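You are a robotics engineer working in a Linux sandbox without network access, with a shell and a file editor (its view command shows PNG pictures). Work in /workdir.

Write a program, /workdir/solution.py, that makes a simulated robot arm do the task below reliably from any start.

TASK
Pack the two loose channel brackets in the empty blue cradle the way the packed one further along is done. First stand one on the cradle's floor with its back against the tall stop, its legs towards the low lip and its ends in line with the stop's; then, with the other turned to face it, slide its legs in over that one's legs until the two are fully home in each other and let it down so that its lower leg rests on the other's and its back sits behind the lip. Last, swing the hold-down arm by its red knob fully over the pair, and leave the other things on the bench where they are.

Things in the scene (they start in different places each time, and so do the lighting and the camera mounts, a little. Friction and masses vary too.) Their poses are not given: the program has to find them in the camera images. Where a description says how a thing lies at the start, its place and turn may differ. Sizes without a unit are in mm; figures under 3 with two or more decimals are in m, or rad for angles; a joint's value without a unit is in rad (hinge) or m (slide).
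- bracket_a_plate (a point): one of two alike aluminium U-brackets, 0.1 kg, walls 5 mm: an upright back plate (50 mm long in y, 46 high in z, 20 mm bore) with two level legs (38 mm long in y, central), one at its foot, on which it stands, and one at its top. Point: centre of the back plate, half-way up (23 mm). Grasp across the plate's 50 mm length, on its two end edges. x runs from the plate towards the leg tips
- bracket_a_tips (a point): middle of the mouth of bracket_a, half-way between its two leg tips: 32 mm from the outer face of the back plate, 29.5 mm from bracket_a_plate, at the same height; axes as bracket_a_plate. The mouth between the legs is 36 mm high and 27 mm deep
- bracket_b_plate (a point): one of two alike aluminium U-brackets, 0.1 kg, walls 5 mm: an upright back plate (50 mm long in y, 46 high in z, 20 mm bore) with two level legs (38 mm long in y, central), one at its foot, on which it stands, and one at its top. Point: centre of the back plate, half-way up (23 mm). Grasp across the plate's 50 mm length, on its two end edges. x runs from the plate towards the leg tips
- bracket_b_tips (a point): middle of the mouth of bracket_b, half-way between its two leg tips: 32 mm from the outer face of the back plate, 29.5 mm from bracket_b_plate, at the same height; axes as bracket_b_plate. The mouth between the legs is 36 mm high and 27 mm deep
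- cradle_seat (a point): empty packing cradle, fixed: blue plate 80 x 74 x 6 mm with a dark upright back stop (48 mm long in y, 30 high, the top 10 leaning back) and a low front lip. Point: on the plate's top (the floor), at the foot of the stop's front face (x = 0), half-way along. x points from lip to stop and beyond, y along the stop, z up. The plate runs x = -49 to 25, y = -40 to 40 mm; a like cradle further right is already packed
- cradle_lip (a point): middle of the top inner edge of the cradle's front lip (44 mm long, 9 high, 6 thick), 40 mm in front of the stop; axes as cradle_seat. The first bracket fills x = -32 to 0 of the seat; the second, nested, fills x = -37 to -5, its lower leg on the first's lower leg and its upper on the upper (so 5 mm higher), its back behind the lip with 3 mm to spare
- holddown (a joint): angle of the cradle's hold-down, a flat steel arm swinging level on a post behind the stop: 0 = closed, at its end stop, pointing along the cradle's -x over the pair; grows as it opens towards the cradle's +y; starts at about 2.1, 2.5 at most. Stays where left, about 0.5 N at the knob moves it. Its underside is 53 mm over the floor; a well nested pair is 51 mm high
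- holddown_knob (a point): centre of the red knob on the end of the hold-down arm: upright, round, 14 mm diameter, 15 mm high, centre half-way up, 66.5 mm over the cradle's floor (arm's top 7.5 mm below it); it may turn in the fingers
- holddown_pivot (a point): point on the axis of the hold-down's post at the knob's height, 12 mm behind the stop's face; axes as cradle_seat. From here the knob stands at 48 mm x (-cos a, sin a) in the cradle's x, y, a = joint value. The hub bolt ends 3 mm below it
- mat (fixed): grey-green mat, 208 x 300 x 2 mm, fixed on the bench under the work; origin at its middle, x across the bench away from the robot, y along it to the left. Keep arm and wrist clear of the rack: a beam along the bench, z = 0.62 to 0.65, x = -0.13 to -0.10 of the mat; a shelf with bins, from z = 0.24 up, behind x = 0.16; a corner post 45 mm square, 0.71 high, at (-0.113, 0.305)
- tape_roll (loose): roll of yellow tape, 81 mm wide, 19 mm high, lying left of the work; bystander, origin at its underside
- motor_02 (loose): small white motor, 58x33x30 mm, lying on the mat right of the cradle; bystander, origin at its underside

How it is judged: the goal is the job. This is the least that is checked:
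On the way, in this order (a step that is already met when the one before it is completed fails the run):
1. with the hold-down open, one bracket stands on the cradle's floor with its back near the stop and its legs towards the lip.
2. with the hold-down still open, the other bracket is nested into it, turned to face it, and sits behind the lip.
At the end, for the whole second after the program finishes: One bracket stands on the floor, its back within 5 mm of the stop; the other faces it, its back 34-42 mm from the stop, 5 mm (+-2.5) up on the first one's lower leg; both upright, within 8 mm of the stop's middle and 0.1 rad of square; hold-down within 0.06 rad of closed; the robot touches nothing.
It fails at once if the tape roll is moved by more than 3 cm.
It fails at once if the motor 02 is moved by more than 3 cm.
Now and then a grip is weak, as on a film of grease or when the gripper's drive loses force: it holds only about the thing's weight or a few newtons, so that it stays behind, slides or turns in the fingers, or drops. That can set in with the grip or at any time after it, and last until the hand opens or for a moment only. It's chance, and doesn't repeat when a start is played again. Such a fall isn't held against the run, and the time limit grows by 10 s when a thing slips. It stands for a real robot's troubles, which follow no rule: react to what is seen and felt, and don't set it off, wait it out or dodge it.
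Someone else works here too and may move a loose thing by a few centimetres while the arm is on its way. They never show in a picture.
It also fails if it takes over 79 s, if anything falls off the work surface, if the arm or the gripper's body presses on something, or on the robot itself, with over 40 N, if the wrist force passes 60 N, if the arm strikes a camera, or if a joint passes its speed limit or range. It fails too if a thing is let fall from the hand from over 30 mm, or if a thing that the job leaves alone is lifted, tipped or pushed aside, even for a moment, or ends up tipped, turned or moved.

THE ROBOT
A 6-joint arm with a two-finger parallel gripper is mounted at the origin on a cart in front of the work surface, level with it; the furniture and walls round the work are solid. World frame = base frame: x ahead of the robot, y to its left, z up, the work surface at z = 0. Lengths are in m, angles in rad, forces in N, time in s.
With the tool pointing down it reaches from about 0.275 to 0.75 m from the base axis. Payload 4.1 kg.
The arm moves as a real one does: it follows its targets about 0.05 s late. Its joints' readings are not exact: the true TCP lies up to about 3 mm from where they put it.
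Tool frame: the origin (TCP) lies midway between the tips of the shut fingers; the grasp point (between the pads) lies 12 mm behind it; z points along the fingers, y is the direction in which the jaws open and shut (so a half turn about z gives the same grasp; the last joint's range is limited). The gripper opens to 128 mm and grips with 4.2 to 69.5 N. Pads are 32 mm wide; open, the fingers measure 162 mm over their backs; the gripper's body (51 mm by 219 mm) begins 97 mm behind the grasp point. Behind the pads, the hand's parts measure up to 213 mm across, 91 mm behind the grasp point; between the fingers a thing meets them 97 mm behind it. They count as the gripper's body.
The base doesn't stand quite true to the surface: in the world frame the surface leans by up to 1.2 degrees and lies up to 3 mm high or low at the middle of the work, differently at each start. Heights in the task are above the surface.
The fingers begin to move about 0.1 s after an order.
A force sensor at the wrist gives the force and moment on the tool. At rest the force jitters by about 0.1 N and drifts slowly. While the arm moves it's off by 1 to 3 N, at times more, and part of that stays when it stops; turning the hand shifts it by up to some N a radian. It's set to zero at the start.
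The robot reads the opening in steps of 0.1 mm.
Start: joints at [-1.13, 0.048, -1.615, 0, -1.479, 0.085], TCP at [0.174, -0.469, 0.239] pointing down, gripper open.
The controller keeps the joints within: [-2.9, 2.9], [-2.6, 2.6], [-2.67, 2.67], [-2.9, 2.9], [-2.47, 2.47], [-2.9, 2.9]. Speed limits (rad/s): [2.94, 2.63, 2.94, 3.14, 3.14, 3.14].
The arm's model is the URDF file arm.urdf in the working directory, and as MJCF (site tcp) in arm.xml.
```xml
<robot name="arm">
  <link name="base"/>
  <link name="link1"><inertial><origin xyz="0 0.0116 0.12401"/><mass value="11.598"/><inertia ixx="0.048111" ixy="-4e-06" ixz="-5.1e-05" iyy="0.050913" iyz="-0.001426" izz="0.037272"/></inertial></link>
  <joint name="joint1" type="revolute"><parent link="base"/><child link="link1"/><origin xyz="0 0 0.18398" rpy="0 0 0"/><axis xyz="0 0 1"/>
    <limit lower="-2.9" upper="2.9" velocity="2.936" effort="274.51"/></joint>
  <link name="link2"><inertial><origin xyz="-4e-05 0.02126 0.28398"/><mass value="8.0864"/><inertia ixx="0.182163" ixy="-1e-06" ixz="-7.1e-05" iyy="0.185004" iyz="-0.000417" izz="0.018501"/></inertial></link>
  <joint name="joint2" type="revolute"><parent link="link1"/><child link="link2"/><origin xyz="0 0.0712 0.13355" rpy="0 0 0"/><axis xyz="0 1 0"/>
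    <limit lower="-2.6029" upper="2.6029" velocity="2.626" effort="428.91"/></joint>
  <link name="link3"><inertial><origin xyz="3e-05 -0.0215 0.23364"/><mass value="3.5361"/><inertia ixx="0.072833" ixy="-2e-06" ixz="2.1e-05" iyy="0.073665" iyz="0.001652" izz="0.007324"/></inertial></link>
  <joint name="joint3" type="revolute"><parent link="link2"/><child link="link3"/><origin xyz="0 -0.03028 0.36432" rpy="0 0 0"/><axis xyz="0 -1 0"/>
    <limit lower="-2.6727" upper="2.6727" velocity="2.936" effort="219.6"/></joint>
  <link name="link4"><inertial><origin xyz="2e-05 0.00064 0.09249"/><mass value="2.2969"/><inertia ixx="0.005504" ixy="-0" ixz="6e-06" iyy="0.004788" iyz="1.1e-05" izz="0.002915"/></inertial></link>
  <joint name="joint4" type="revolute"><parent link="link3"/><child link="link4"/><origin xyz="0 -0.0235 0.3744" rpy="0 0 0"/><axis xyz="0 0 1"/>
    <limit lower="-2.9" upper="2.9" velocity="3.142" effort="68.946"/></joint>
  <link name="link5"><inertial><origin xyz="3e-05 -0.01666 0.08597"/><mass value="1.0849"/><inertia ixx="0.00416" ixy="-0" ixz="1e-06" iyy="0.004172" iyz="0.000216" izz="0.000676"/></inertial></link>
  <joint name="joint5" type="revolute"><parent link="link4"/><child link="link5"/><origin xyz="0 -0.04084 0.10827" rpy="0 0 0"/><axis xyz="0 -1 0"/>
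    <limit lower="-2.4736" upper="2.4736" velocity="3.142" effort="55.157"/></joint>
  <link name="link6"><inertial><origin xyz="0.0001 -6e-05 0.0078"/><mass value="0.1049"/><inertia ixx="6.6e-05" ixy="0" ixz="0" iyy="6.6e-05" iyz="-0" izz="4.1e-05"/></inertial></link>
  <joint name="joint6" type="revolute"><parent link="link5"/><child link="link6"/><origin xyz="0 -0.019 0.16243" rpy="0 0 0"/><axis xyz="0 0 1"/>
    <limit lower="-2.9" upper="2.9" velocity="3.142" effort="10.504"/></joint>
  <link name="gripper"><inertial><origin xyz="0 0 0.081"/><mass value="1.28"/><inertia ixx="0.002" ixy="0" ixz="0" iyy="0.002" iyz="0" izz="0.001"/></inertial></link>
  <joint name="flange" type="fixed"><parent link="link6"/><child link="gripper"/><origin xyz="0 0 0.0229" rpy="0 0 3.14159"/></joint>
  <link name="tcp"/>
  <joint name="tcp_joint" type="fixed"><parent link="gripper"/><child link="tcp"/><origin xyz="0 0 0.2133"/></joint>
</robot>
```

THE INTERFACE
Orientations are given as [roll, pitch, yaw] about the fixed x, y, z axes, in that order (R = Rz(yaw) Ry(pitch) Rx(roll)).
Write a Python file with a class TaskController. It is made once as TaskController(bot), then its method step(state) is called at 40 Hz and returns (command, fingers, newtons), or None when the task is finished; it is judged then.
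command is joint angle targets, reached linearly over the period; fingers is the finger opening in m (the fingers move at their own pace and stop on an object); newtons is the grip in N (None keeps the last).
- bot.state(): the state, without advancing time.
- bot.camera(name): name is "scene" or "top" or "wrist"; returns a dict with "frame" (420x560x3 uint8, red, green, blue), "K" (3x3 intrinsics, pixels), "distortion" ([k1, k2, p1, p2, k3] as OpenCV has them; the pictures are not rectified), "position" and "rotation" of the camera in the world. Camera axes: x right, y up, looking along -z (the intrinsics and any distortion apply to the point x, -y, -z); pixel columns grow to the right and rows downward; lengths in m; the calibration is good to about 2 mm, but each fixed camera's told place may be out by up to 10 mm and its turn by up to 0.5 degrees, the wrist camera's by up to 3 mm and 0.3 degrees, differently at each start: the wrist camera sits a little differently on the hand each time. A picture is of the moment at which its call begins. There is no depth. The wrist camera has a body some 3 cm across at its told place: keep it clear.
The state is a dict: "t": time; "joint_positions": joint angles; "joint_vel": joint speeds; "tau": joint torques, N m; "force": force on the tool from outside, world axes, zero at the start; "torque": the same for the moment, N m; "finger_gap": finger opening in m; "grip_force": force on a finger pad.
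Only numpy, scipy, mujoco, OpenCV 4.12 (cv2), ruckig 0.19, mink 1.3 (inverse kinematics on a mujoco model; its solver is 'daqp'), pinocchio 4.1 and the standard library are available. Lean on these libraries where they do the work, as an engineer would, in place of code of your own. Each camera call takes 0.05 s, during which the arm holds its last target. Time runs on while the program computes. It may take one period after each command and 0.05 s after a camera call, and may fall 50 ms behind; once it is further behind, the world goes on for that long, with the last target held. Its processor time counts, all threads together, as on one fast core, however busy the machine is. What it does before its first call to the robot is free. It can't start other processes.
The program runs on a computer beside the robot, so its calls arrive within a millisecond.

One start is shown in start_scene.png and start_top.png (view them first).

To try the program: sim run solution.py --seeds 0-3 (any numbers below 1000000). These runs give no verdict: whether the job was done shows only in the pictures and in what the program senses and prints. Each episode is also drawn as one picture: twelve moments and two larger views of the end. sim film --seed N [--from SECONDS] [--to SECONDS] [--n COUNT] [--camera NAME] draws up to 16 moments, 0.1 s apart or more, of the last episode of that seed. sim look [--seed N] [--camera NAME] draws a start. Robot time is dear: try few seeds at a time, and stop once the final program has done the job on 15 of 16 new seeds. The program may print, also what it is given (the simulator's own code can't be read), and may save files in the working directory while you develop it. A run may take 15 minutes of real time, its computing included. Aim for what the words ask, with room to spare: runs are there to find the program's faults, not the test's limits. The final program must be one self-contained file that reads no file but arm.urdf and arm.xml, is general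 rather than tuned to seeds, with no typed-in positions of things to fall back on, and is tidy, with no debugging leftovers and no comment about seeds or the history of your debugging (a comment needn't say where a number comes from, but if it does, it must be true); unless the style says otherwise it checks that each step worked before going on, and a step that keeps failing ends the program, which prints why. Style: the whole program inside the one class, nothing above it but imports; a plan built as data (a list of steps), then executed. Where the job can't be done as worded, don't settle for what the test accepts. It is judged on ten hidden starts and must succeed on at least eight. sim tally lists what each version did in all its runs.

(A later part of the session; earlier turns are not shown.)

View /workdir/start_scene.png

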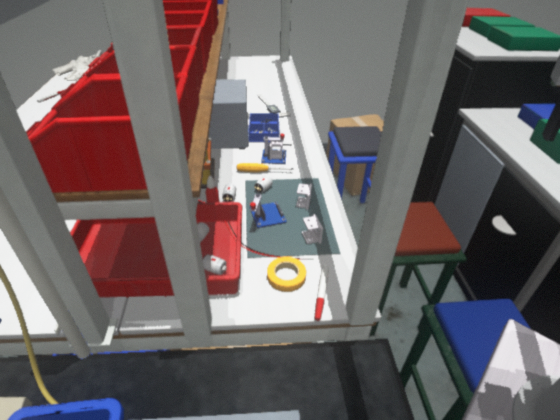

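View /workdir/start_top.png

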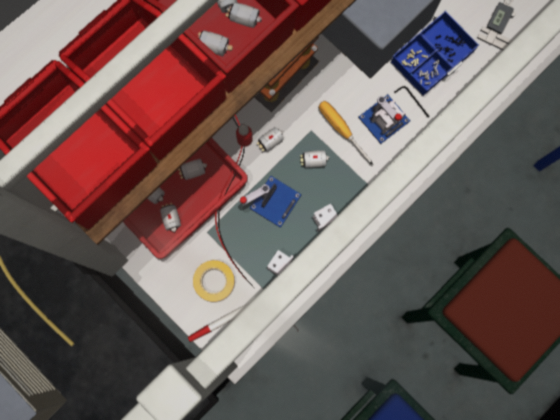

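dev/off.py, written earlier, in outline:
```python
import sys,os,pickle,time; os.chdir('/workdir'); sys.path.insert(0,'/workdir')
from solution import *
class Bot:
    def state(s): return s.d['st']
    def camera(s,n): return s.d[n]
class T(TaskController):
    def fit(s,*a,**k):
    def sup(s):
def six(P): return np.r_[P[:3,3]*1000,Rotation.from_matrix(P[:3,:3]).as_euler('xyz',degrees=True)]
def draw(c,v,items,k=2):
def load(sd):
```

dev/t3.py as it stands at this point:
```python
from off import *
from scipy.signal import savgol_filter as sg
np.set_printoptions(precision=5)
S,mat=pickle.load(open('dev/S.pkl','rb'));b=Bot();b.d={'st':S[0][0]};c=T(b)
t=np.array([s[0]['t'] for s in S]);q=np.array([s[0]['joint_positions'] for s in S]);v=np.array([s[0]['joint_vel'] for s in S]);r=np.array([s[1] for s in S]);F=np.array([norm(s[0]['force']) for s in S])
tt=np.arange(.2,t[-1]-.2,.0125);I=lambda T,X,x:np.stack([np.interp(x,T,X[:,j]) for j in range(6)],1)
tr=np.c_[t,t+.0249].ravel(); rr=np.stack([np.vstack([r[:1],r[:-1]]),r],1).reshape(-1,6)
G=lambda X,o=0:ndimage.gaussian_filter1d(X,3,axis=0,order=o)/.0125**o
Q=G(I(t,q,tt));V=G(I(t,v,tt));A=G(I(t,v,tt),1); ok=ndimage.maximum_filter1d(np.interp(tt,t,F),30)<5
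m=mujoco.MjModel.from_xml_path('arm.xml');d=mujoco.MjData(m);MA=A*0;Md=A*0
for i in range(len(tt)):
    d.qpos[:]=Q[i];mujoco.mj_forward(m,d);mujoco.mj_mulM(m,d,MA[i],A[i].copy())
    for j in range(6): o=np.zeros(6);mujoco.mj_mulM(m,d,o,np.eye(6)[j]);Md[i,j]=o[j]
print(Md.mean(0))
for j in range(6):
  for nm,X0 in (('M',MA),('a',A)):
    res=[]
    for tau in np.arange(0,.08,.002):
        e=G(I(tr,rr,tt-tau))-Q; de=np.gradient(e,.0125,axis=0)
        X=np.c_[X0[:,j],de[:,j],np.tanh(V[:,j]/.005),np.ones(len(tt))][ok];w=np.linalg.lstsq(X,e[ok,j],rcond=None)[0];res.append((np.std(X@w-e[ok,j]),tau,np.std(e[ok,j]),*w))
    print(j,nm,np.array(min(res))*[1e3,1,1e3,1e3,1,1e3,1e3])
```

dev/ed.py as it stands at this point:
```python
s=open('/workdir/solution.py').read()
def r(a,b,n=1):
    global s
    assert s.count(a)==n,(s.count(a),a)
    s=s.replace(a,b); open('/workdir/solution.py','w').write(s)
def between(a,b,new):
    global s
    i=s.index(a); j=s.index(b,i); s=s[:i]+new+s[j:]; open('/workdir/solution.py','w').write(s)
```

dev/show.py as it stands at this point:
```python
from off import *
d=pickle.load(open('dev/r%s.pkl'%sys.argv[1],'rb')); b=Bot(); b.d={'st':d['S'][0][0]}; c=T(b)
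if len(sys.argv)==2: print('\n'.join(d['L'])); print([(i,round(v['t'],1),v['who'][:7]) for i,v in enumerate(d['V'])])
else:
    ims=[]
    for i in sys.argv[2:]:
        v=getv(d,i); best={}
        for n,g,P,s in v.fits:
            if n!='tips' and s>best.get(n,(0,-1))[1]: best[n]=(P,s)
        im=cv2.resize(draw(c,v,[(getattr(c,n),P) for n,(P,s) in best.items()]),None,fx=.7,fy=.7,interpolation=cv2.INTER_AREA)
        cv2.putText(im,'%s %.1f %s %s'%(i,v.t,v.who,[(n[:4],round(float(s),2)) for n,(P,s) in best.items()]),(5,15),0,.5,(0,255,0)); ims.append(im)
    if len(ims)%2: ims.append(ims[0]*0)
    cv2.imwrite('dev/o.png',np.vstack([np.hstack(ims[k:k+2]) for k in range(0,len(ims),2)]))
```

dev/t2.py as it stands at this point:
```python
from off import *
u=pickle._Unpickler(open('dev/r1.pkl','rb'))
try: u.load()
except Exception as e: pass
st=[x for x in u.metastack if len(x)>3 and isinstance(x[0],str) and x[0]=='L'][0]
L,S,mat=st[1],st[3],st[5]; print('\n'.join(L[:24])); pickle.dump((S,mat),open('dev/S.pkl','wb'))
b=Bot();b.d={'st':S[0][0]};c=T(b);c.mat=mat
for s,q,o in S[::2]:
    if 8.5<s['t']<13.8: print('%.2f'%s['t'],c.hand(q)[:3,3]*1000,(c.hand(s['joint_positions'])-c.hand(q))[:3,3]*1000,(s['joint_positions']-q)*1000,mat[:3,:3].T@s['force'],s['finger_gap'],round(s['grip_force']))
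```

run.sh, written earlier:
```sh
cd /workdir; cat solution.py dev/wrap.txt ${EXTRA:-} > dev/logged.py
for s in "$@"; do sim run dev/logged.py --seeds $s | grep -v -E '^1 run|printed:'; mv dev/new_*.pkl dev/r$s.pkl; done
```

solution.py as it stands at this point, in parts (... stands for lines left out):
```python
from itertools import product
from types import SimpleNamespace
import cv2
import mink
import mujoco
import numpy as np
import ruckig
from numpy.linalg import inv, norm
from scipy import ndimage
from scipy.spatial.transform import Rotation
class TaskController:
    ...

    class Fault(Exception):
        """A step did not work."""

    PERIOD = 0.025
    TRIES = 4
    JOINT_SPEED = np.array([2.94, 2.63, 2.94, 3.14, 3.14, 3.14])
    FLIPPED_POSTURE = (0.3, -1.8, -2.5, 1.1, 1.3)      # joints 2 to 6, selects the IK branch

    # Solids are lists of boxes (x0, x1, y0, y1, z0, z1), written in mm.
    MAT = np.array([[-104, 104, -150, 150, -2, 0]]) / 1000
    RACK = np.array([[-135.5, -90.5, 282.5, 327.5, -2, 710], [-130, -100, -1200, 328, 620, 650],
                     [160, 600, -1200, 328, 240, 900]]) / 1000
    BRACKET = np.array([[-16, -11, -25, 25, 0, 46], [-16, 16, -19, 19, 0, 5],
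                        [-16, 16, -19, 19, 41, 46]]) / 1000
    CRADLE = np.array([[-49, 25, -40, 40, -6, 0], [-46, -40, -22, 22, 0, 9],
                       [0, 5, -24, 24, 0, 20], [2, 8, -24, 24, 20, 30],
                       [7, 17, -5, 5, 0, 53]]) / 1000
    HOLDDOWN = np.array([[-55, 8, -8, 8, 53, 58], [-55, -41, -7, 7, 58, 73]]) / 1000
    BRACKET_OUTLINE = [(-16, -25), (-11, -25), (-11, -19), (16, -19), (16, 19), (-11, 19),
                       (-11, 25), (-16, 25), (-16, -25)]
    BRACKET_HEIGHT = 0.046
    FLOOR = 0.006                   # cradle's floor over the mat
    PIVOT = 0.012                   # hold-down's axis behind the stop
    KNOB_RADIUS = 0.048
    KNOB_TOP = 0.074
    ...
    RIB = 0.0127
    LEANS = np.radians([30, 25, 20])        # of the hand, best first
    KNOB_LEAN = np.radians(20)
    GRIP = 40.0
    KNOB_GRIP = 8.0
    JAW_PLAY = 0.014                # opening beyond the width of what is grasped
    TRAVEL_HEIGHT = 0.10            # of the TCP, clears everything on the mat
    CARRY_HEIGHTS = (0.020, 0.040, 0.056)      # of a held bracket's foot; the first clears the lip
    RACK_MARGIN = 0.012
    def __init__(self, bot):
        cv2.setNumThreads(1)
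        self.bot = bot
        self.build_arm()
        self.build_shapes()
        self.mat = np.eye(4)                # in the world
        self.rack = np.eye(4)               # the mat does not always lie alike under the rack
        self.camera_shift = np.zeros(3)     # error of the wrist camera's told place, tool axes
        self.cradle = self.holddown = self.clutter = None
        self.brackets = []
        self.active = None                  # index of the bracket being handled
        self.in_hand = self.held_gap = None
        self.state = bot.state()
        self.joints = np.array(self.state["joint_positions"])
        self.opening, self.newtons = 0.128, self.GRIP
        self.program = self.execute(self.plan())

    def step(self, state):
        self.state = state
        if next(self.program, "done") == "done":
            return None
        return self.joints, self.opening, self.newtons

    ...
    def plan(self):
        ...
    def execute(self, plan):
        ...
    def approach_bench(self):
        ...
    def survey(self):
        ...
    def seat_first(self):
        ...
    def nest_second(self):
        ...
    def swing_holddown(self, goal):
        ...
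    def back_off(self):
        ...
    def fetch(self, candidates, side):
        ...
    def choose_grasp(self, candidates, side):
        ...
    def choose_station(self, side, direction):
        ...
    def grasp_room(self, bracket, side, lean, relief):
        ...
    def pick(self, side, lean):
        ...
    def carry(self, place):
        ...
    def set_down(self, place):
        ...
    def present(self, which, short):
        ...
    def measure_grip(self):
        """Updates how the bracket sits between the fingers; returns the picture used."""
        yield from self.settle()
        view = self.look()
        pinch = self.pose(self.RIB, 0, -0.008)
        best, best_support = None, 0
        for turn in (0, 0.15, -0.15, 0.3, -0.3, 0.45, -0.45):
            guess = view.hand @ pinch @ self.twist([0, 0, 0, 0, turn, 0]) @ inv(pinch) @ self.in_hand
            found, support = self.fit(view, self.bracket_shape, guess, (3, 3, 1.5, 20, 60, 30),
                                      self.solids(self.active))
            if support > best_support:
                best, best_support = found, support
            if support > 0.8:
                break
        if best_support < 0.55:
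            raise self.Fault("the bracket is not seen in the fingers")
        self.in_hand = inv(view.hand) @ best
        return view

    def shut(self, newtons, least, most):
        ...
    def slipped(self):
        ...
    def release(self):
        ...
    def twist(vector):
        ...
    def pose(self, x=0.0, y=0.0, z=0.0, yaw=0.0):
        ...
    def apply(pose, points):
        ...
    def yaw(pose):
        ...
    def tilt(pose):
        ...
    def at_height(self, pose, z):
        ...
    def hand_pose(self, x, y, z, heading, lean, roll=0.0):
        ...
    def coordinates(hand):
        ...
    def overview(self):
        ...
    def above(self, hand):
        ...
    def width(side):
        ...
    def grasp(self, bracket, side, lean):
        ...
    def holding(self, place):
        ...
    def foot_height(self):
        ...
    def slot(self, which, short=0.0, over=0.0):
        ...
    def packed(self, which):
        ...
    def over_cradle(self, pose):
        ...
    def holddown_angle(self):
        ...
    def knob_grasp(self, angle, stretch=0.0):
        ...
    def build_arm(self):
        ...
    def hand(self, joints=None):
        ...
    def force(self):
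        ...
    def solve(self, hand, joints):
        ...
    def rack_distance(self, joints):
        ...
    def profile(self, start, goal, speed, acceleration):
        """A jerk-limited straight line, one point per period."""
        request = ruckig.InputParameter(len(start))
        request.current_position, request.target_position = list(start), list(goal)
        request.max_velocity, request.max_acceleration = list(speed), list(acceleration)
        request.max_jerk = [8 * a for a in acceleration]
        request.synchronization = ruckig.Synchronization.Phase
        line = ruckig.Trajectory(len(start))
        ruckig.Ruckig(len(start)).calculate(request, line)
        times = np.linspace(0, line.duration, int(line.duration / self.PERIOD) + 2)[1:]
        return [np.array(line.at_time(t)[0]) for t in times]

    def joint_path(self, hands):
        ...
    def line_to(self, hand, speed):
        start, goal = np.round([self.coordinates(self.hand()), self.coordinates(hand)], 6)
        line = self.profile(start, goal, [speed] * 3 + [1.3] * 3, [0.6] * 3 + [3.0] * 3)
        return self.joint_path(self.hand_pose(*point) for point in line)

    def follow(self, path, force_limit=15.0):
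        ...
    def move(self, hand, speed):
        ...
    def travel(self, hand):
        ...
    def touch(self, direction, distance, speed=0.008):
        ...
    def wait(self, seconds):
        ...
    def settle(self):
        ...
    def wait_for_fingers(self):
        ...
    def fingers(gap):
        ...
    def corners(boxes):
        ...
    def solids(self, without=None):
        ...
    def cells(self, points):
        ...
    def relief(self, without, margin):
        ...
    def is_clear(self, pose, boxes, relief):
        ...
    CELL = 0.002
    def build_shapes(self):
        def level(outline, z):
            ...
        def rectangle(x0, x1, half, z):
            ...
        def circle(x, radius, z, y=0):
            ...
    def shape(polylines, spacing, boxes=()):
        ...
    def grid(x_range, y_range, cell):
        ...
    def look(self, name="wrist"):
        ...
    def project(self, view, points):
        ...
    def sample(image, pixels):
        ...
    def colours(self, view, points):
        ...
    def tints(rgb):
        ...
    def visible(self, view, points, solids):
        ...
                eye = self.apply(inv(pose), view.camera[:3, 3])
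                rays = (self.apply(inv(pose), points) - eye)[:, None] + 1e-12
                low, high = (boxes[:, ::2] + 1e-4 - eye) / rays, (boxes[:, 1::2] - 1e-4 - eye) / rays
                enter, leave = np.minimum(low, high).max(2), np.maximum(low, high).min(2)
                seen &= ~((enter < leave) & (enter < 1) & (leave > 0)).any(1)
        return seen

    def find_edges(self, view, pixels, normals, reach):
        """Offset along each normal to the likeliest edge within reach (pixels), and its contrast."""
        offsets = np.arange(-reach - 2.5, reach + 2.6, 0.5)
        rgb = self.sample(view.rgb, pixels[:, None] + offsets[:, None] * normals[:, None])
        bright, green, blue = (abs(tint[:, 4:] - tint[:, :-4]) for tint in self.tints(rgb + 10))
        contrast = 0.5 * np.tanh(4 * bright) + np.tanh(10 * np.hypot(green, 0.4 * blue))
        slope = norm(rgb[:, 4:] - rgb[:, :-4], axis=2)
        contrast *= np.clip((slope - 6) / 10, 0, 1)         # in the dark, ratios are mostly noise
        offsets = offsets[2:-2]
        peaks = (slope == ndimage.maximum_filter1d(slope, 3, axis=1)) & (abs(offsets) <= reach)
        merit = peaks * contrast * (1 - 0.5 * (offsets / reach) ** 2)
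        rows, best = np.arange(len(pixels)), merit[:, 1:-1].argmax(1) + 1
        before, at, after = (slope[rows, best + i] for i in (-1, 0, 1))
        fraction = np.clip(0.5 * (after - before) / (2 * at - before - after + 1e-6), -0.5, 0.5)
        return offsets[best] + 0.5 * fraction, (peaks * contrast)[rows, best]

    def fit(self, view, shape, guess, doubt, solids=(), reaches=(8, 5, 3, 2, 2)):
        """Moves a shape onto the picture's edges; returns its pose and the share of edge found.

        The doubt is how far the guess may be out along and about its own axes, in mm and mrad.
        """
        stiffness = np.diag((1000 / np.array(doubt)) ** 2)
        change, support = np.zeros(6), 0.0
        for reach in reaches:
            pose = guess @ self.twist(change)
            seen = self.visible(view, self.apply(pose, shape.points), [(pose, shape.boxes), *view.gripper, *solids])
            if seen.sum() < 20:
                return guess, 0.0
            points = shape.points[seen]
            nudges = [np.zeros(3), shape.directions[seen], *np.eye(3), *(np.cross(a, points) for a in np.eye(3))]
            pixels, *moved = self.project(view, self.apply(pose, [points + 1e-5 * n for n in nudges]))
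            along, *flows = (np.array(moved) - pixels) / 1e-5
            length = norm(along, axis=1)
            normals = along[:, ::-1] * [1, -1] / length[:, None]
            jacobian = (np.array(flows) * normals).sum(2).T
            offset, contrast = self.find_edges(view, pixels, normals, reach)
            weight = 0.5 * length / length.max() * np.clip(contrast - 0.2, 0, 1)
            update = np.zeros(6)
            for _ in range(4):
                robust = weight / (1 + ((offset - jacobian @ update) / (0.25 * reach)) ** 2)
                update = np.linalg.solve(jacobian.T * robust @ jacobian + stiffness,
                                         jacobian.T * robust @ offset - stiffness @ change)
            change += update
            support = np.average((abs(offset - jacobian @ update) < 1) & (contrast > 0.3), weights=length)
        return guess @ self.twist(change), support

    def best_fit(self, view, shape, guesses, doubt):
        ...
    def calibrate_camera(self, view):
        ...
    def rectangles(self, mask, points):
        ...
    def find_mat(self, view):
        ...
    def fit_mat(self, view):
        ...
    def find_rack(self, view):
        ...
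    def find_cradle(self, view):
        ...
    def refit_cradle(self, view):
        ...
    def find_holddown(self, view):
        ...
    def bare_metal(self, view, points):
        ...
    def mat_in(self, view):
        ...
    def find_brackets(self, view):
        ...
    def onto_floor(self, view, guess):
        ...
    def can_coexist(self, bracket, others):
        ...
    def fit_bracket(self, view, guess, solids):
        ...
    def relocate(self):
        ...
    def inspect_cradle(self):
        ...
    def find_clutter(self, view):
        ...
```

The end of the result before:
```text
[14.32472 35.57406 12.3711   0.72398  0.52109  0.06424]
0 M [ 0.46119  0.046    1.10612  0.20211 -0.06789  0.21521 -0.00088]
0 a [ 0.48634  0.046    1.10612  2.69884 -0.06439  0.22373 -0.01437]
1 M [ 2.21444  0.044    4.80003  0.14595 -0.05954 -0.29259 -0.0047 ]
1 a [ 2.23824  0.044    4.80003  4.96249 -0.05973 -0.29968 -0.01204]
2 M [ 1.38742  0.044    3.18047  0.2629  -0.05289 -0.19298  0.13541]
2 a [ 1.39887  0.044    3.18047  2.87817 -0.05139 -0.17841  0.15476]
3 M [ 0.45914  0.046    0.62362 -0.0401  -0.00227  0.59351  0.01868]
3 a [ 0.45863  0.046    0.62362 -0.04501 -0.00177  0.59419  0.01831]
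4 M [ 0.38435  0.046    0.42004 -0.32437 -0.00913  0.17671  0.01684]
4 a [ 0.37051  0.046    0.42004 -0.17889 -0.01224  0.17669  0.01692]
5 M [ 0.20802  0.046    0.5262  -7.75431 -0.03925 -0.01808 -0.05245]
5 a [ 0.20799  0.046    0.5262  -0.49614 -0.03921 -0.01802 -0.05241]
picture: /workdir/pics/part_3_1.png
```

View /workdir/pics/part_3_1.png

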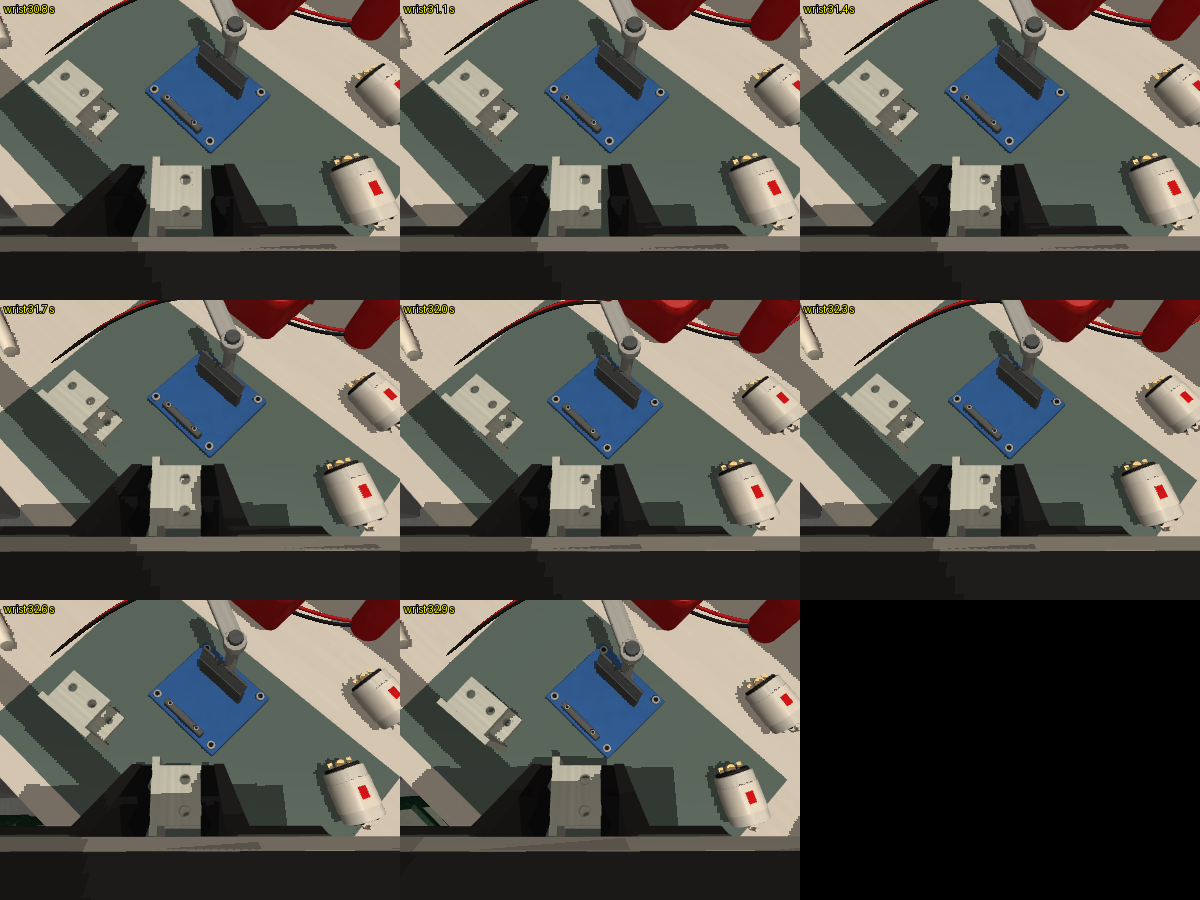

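```bash
cd /workdir; cat > dev/t3.py <<'E'
from off import *
from scipy import signal,optimize
np.set_printoptions(precision=4)
S,mat=pickle.load(open('dev/S.pkl','rb'))
t=np.array([s[0]['t'] for s in S]);q=np.array([s[0]['joint_positions'] for s in S]);r=np.array([s[1] for s in S]);F=np.array([norm(s[0]['force']) for s in S])
dt=.005;tt=np.arange(.0,t[-1]-.2,dt)
te=np.r_[t[1:],t[-1]+.025]
tr=np.c_[te-.0249,te].ravel(); rr=np.stack([np.vstack([r[:1],r[:-1]]),r],1).reshape(-1,6)
ok=(ndimage.maximum_filter1d(F,30)<5)&(t<tt[-1])
for j in range(6):
  def res(p,mode):
    kd,kp,ki,tau,lag=p; u=np.interp(tt-tau,tr,rr[:,j])-rr[0,j]
    b,a=signal.bilinear([kd,kp,ki] if mode else [kp,ki],np.polymul([1,kd,kp,ki],[lag,1]),1/dt)
    return np.clip((np.interp(t,tt,signal.lfilter(b,a,u))+rr[0,j]-q[:,j])[ok]*1000,-1e3,1e3)
  for mode in (1,):
    o=optimize.least_squares(res,[20,150,200,.03,.015],args=(mode,),bounds=(0,[1e3,1e5,1e6,.1,.1]),x_scale=[10,100,100,.01,.01]); print(j,mode,o.x,o.fun.std(),abs(o.fun).max())
E
python dev/t3.py
```

```text
0 1 [ 22.9845 322.5691  60.0788   0.0173   0.0297] 0.49861490303895173 1.4329029050462738
1 1 [ 19.6463 180.281  396.1771   0.0227   0.0256] 1.7728892461645958 6.374664359486193
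2 1 [ 21.7136 297.2662 478.7218   0.019    0.0278] 1.2079971027535887 4.621312304537106
3 1 [ 30.6137 702.2     30.4023   0.       0.0485] 0.6176930259747818 2.424816201235025
4 1 [ 14.6629 943.2554  76.4771   0.       0.0464] 0.43612822277028573 1.2888621269133704
5 1 [  35.6712 1484.0295    0.0004    0.        0.0457] 0.22460373264722786 0.81427660639799
```

```bash
cd /workdir; cat > dev/t4.py <<'E'
from off import *
np.set_printoptions(precision=2)
S,mat=pickle.load(open('dev/S.pkl','rb'))
t=np.array([s[0]['t'] for s in S]);q=np.array([s[0]['joint_positions'] for s in S]);r=np.array([s[1] for s in S]);F=np.array([norm(s[0]['force']) for s in S]);tau=np.array([s[0]['tau'] for s in S])
print(np.unique(np.diff(t).round(3),return_counts=True))
ok=(ndimage.maximum_filter1d(F,30)<5)
dr=np.diff(r,axis=0,prepend=r[:1])
im=np.full((900,1800,3),255,'u1')
for j in range(3):
    X=np.stack([np.roll(dr[:,j],i) for i in range(1,45)],1); y=q[:,j]-np.roll(r[:,j],1); o=ok&(t>1.2)
    w=np.linalg.solve(X[o].T@X[o]+1e-6*np.eye(44),X[o].T@y[o]); print(j,w+1,(X@w-y)[o].std()*1000)
    e=q[:,j]-np.roll(r[:,j],3)*.85-np.roll(r[:,j],2)*.15
    for sig,col in ((e*1e4,(0,0,255)),(np.roll(dr[:,j],3)*40*200,(255,0,0)),((y-X@w)*1e4,(0,160,0))):
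        cv2.polylines(im,[np.c_[t*100,150+300*j-sig][4:].astype('i4')],False,col)
    im[150+300*j]=0
cv2.imwrite('dev/o.png',im)
E
python dev/t4.py
```

View /workdir/dev/o.png

```text
(array([0.03, 0.07, 0.12, 0.15, 0.26, 0.37, 0.39]), array([1798,   18,    1,    1,    1,    1,    3]))
0 [-0.04  0.1   0.42  0.77  1.04  1.16  1.17  1.13  1.07  1.09  1.18  1.06  1.    1.01  1.01  1.05  1.05  0.95  0.96  0.91  0.92  0.99  1.04  1.08  1.06  0.99  0.98  0.95  1.    1.01  1.03  1.02  1.01
  1.    0.99  1.    0.98  0.98  1.    1.03  0.99  0.98  0.94  1.03] 0.46959350572174635
1 [ 0.29 -0.24  0.15  0.64  0.91  1.02  1.09  1.21  1.38  1.46  1.02  1.23  1.19  1.11  1.04  1.    1.1   0.95  0.85  0.95  1.    1.03  1.03  0.94  0.99  0.99  0.99  0.97  0.99  0.98  1.    1.    1.
  0.99  0.97  0.96  0.99  0.99  1.    1.    0.99  0.96  0.96  1.03] 1.6053308819195746
2 [ 1.04 -1.22  0.1   1.08  1.2   1.06  1.12  1.29  1.39  1.31  1.01  1.03  1.01  1.01  0.93  0.94  1.    1.04  0.99  0.91  0.97  0.98  1.11  1.01  1.02  0.97  0.98  0.98  0.96  0.96  0.98  1.01  1.
  1.01  1.02  1.    1.05  0.98  0.96  0.97  1.04  1.03  1.01  0.9 ] 1.1128000029781733
```

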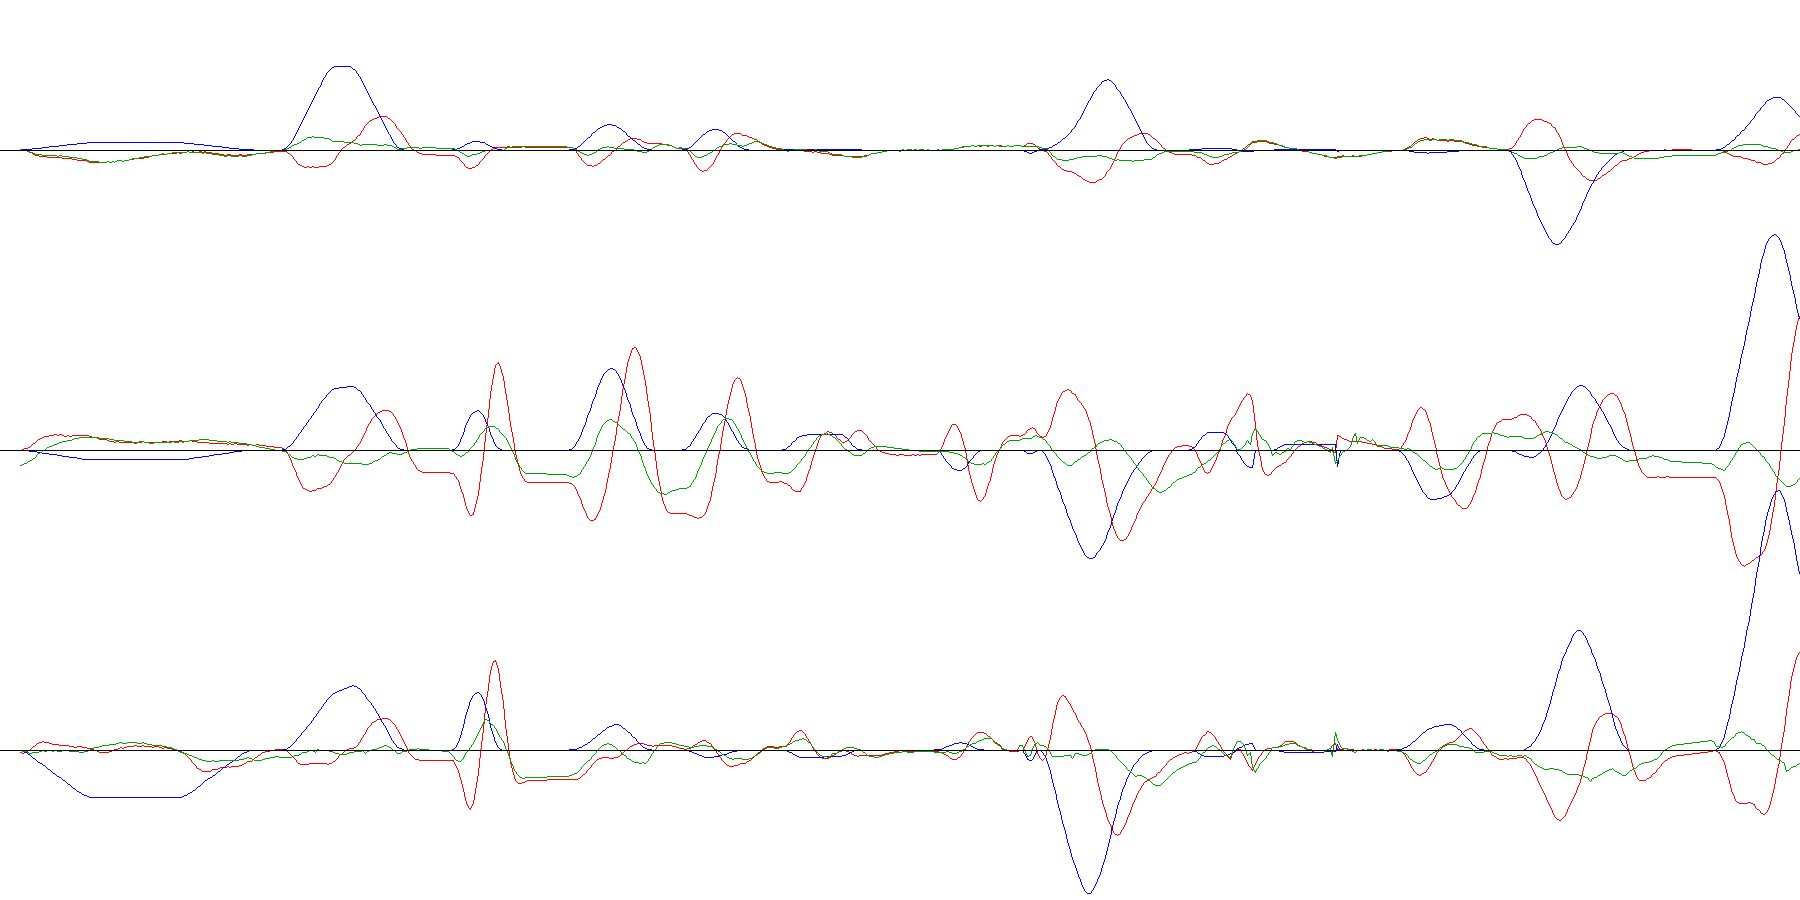

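```bash
cd /workdir/dev; python - <<'E'
from ed import *
r('''    FLIPPED_POSTURE =''','''    SERVO_STIFFNESS = np.array([320, 180, 300])        # joints 1 to 3, per unit of inertia,
    SERVO_DAMPING = np.array([23, 20, 22])             # fitted to recorded motion
    FLIPPED_POSTURE =''')
r('''        self.opening, self.newtons = 0.128, self.GRIP
''','''        self.speeds, self.lead = np.zeros(3), np.zeros(3)
        self.opening, self.newtons = 0.128, self.GRIP
''')
between('''        if next(self.program''','    # ----','''        before = self.joints
        if next(self.program, "done") == "done":
            return None
        # The heavy joints lag and then overshoot unless the command leads their acceleration.
        speeds = (self.joints - before)[:3] / self.PERIOD
        self.lead = ((self.SERVO_DAMPING * self.lead + np.clip(speeds - self.speeds, -0.15, 0.15))
                     / (self.SERVO_DAMPING + self.SERVO_STIFFNESS * self.PERIOD))
        self.speeds = speeds
        return self.joints + np.r_[self.lead, 0, 0, 0], self.opening, self.newtons

''')
r("[8 * a for a in acceleration]","[5 * a for a in acceleration]")
r("[speed] * 3 + [1.3] * 3, [0.6] * 3 + [3.0] * 3)","np.repeat([speed, 1.2], 3), np.repeat([0.08 + 2 * speed, 2.0], 3))")
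r('''            if support > best_support:
                best, best_support = found, support
            if support > 0.8:
                break
        if best_support < 0.55:''','''            if support - 0.15 * bool(turn) > best_support:
                best, best_support = found, support - 0.15 * bool(turn)
            if best_support > 0.75:
                break
        if best_support < 0.5:''')
r("guess, (3, 3, 1.5, 20, 60, 30)","guess, (3, 3, 1.5, 5, 60, 30)")
E
cat > trk.py <<'E'
from off import *
d,c=load(sys.argv[1]);c.mat=d['mat'];S=d['S']
t=np.array([s[0]['t'] for s in S]);P=np.array([c.hand(s[0]['joint_positions'])[:3,3] for s in S]);R=np.array([c.hand(s[1])[:3,3] for s in S]);F=np.array([s[0]['force'] for s in S])@c.mat[:3,:3];g=np.array([s[0]['finger_gap'] for s in S]);gf=np.array([s[0]['grip_force'] for s in S])
e=P-np.roll(R,3,0)*.85-np.roll(R,2,0)*.15;im=np.full((800,1900,3),255,'u1');t0=float(sys.argv[2]) if len(sys.argv)>2 else 0;t1=float(sys.argv[3]) if len(sys.argv)>3 else t[-1];k=1900/(t1-t0)
for s in range(int(t0),int(t1)+1): cv2.line(im,(int((s-t0)*k),0),(int((s-t0)*k),800),(225,)*3);cv2.putText(im,str(s),(int((s-t0)*k),12),0,.35,0)
for y in (360,380,400,420,440,550,600,650,700,750): im[y]=200
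for X,y0,sc in((P,160,900),(e,400,2e4),(F,650,10)):
    for j,col in enumerate(((0,0,255),(0,160,0),(255,0,0))): cv2.polylines(im,[np.c_[(t-t0)*k,y0-sc*X[:,j]][4:].astype('i4')],False,col)
cv2.polylines(im,[np.c_[(t-t0)*k,300-900*g].astype('i4')],False,0);cv2.polylines(im,[np.c_[(t-t0)*k,790-gf].astype('i4')],False,0)
cv2.imwrite('dev/t.png',im)
E
cd ..; bash dev/run.sh 1; python dev/show.py 1; python dev/trk.py 1
```

View /workdir/dev/t.png

```text
seed 1: ran (89.8 s, 5.12 s of it while the program computed)
  peaks (forces smoothed over 0.04 s; joint_speed as a share of its limit): {'wrist_N': 12.87, 'joint_speed': 0.6}
    4.1 s, go to the bench: done
    5.1 s, find the brackets: done
    35.9 s, seat the first bracket: the hand met something on its way
    39.6 s, find the brackets: done
    47.0 s, seat the first bracket: the hand met something on its way
    50.7 s, find the brackets: done
    58.5 s, nest the second bracket: the hand met something on its way
    64.6 s, find the brackets: done
    69.2 s, nest the second bracket: the fingers shut to 0.4 mm
    74.9 s, find the brackets: done
    79.5 s, nest the second bracket: the fingers shut to 0.4 mm
    85.2 s, find the brackets: done
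seed 1 drawn, picture: /workdir/pics/film_18_1.png
5.14 survey [[-39.9, -32.8, 0.4, -0.0, 0.0, -3.3], [-35.9, 79.0, 0.3, 0.0, 0.0, 2.6]] 2.02 post [ 0.375  0.031 -0.   ] [26.3, 6.1, -1.5, -0.4, -0.8, -0.4]
6.54 reloc [-0.1, -0.0, 0.7, 0.0, 0.0, -0.0] 0.97
7.59 reloc [-0.2, 0.1, 0.6, 0.0, 0.0, 0.1] 0.97
8.82 reloc [-0.1, 0.0, 0.2, 0.0, -0.0, 0.1] 0.96
9.27 shut 0.04917 40.0 [-0.6  1.3  5.5]
10.17 grip [-0.1, -0.0, -0.2, 0.0, 0.0, 0.1] 0.99
12.14 grip [0.0, -0.0, -0.2, -0.0, 0.0, -0.0] 0.92
13.69 touch [ 0  0 -1] went 1.9 peak 3.0 [ 0.2 -0.  -0.2]
17.62 reloc [0.5, 0.6, 0.3, 0.0, -0.0, -0.0] 0.77
18.62 reloc [-0.0, 0.1, 0.2, 0.0, -0.1, -0.1] 0.85
19.84 reloc [0.0, -0.0, 0.1, -0.0, 0.0, 0.2] 0.86
20.29 shut 0.031736999999999994 40.0 [-0.4  1.1  3.8]
21.17 grip [0.0, -0.1, 0.1, 0.0, 0.7, 0.2] 0.86
23.79 grip [-0.0, -0.0, -0.0, 0.0, 0.1, 0.1] 0.81
25.24 touch [ 0  0 -1] went 1.1 peak 12.2 [-0.1  0.5  3.7]
29.14 reloc [0.1, 1.2, -0.1, 0.0, 0.0, -0.6] 0.81
30.17 reloc [-0.1, -0.0, 0.1, -0.0, -0.0, 0.1] 0.85
31.39 reloc [-0.0, -0.0, -0.1, -0.0, 0.0, 0.1] 0.86
31.84 shut 0.049020999999999995 40.0 [-0.5  1.5  4.1]
32.72 grip [0.1, 0.1, -0.1, 0.0, -0.0, -0.3] 0.82
34.44 grip [-0.1, 0.0, -0.0, 0.0, 0.2, -0.1] 0.88
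36.59 touch [ 0  0 -1] went 3.4 peak 13.5 [ 0.1 -0.5  0. ]
39.64 survey [[39.2, 19.8, 7.1, -0.1, 0.1, 178.1], [-35.9, 78.9, 0.3, 0.0, 0.0, 2.5]] 2.03 post [ 0.375  0.031 -0.   ] [26.3, 6.1, -1.5, -0.4, -0.8, -0.4]
41.24 reloc [-0.1, -0.5, 1.1, 0.0, 0.2, -0.2] 0.87
42.22 reloc [0.2, -0.1, 0.6, -0.0, -0.2, 0.0] 0.92
43.44 reloc [0.0, -0.0, 0.1, -0.1, -0.2, -0.0] 0.81
43.89 shut 0.04917 40.0 [0.  0.7 5.1]
44.67 grip [0.2, 0.0, -0.1, 0.0, 0.3, -0.3] 0.86
45.49 grip [-0.0, 0.0, 0.1, 0.0, 0.0, -0.0] 0.85
47.67 touch [ 0  0 -1] went 3.1 peak 14.3 [ 0.1 -0.5  1.8]
50.72 survey [[39.5, 19.4, 6.9, -0.0, 0.2, 178.1], [-35.9, 78.9, 0.3, 0.0, 0.0, 2.5]] 2.03 post [ 0.375  0.031 -0.   ] [26.3, 6.1, -1.5, -0.4, -0.8, -0.4]
52.04 reloc [-0.4, -0.3, 0.7, 0.0, 0.0, 0.2] 1.0
53.09 reloc [-0.2, 0.1, 0.7, 0.0, 0.0, -0.1] 0.98
54.32 reloc [-0.1, 0.0, 0.2, 0.0, -0.0, -0.0] 0.97
54.77 shut 0.04917 40.0 [-0.8  1.1  6.1]
55.67 grip [-0.1, -0.1, -0.1, 0.0, 0.0, 0.2] 0.99
56.99 grip [-6.8, -0.2, -3.5, 0.0, 8.9, 0.2] 0.93
59.02 touch [ 0  0 -1] went 1.3 peak 6.5 [ 0.9 -0.5  1. ]
64.59 survey [[41.0, 19.6, 7.2, -0.0, 0.4, 177.9], [23.5, 21.3, 5.3, -0.4, 2.8, -2.6]] 2.03 post [ 0.375  0.031 -0.   ] [26.3, 6.1, -1.5, -0.4, -0.8, -0.4]
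66.22 reloc [0.5, -0.7, -0.1, 0.1, -1.9, 0.1] 0.69
67.22 reloc [0.2, 0.2, 0.1, 0.1, 1.4, 0.3] 0.67
68.44 reloc [-0.1, 0.1, -0.2, 0.1, -0.8, 0.1] 0.68
74.92 survey [[41.0, 19.6, 7.2, -0.0, 0.4, 177.9], [23.6, 21.4, 5.3, -0.4, 2.8, -2.5]] 2.03 post [ 0.375  0.031 -0.   ] [26.3, 6.1, -1.5, -0.4, -0.8, -0.4]
76.54 reloc [0.4, -0.7, -0.1, 0.1, -1.9, 0.2] 0.7
77.54 reloc [0.2, 0.1, 0.1, 0.1, 1.5, 0.3] 0.67
78.77 reloc [-0.1, 0.1, -0.2, 0.0, -0.9, 0.0] 0.68
85.17 survey [[41.0, 19.6, 7.2, -0.0, 0.4, 177.9], [23.5, 21.3, 5.3, -0.4, 2.8, -2.6]] 2.03 post [ 0.375  0.031 -0.   ] [26.3, 6.1, -1.5, -0.4, -0.8, -0.4]
86.81 reloc [0.5, -0.7, -0.1, 0.1, -1.9, 0.2] 0.7
87.81 reloc [0.1, 0.2, 0.1, 0.1, 1.6, 0.2] 0.68
[(0, 0.0, 'approac'), (1, 2.6, 'approac'), (2, 4.1, 'approac'), (3, 4.1, 'approac'), (4, 4.1, 'approac'), (5, 5.1, 'survey'), (6, 6.5, 'relocat'), (7, 7.6, 'relocat'), (8, 8.8, 'relocat'), (9, 10.2, 'measure'), (10, 12.1, 'measure'), (11, 17.6, 'relocat'), (12, 18.6, 'relocat'), (13, 19.8, 'relocat'), (14, 21.2, 'measure'), (15, 23.8, 'measure'), (16, 29.1, 'relocat'), (17, 30.2, 'relocat'), (18, 31.4, 'relocat'), (19, 32.7, 'measure'), (20, 34.4, 'measure'), (21, 39.6, 'survey'), (22, 41.2, 'relocat'), (23, 42.2, 'relocat'), (24, 43.4, 'relocat'), (25, 44.7, 'measure'), (26, 45.5, 'measure'), (27, 50.7, 'survey'), (28, 52.0, 'relocat'), (29, 53.1, 'relocat'), (30, 54.3, 'relocat'), (31, 55.7, 'measure'), (32, 57.0, 'measure'), (33, 61.8, 'survey'), (34, 63.1, 'survey'), (35, 64.6, 'survey'), (36, 66.2, 'relocat'), (37, 67.2, 'relocat'), (38, 68.4, 'relocat'), (39, 72.1, 'survey'), (40, 73.4, 'survey'), (41, 74.9, 'survey'), (42, 76.5, 'relocat'), (43, 77.5, 'relocat'), (44, 78.8, 'relocat'), (45, 82.4, 'survey'), (46, 83.7, 'survey'), (47, 85.2, 'survey'), (48, 86.8, 'relocat'), (49, 87.8, 'relocat')]
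```

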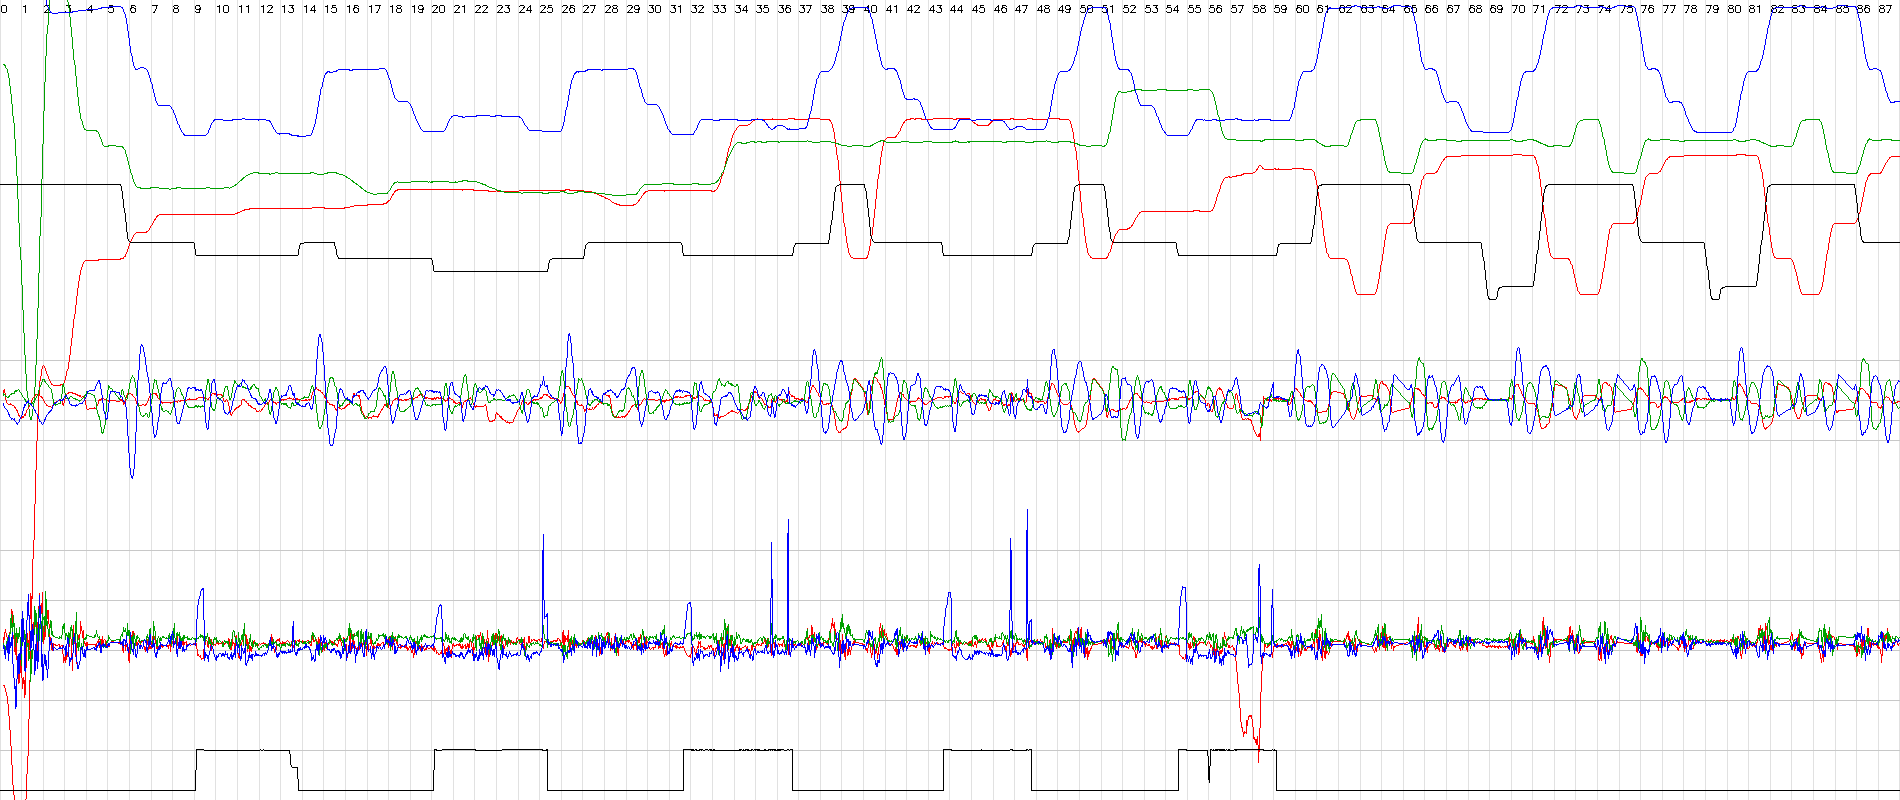

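```bash
cd /workdir; python dev/show.py 1 1 20 27 32 35 38
cat > dev/t2.py <<'E'
from off import *
import inspect,textwrap
d,c=load(1)
src=textwrap.dedent(inspect.getsource(TaskController.find_edges))
for g in (1,1.5,2.2):
    ns=dict(globals());exec(src.replace("before, at, after = (","slope=norm(rgb[:,4:]**%f-rgb[:,:-4]**%f,axis=2); best=np.clip(best+np.argmax([slope[rows,best+i] for i in(-1,0,1)],0)-1,1,len(offsets)-2); peaks=peaks*0+1; before, at, after = ("%(g,g)),ns);T.find_edges=ns['find_edges']
    out=[]
    for i in (6,7,8,11,13,16,18,22,24,28,30):
        v=getv(d,i,c);P=c.brackets[c.active];C=c.cradle
        for _ in range(2): P,s=c.fit(v,c.bracket_shape,P,(5,5,20,1,1,80),c.solids(c.active)); C,s=c.fit(v,c.cradle_shape,C,(5,5,20,1,1,80),c.solids()[1:])
        out.append((P[2,3]*1000,C[2,3]*1000))
    print(g,np.array(out).T)
E
python dev/t2.py
```

View /workdir/dev/o.png

```text
1 [[3.1 2.3 2.2 3.  2.8 2.6 2.7 9.1 9.  3.2 2.1]
 [6.  6.7 7.1 6.9 7.9 7.4 8.  5.1 5.9 3.  4.1]]
1.5 [[2.5 1.9 1.9 2.4 2.3 1.7 2.3 8.2 8.4 2.7 1.8]
 [5.3 6.3 6.8 6.  7.9 6.8 7.9 4.7 5.4 2.7 3.9]]
2.2 [[1.7 1.3 1.5 1.6 1.8 0.7 1.6 7.4 7.8 2.1 1.5]
 [4.4 6.1 6.4 5.9 7.7 6.6 7.8 4.  5.6 2.1 3.5]]
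```

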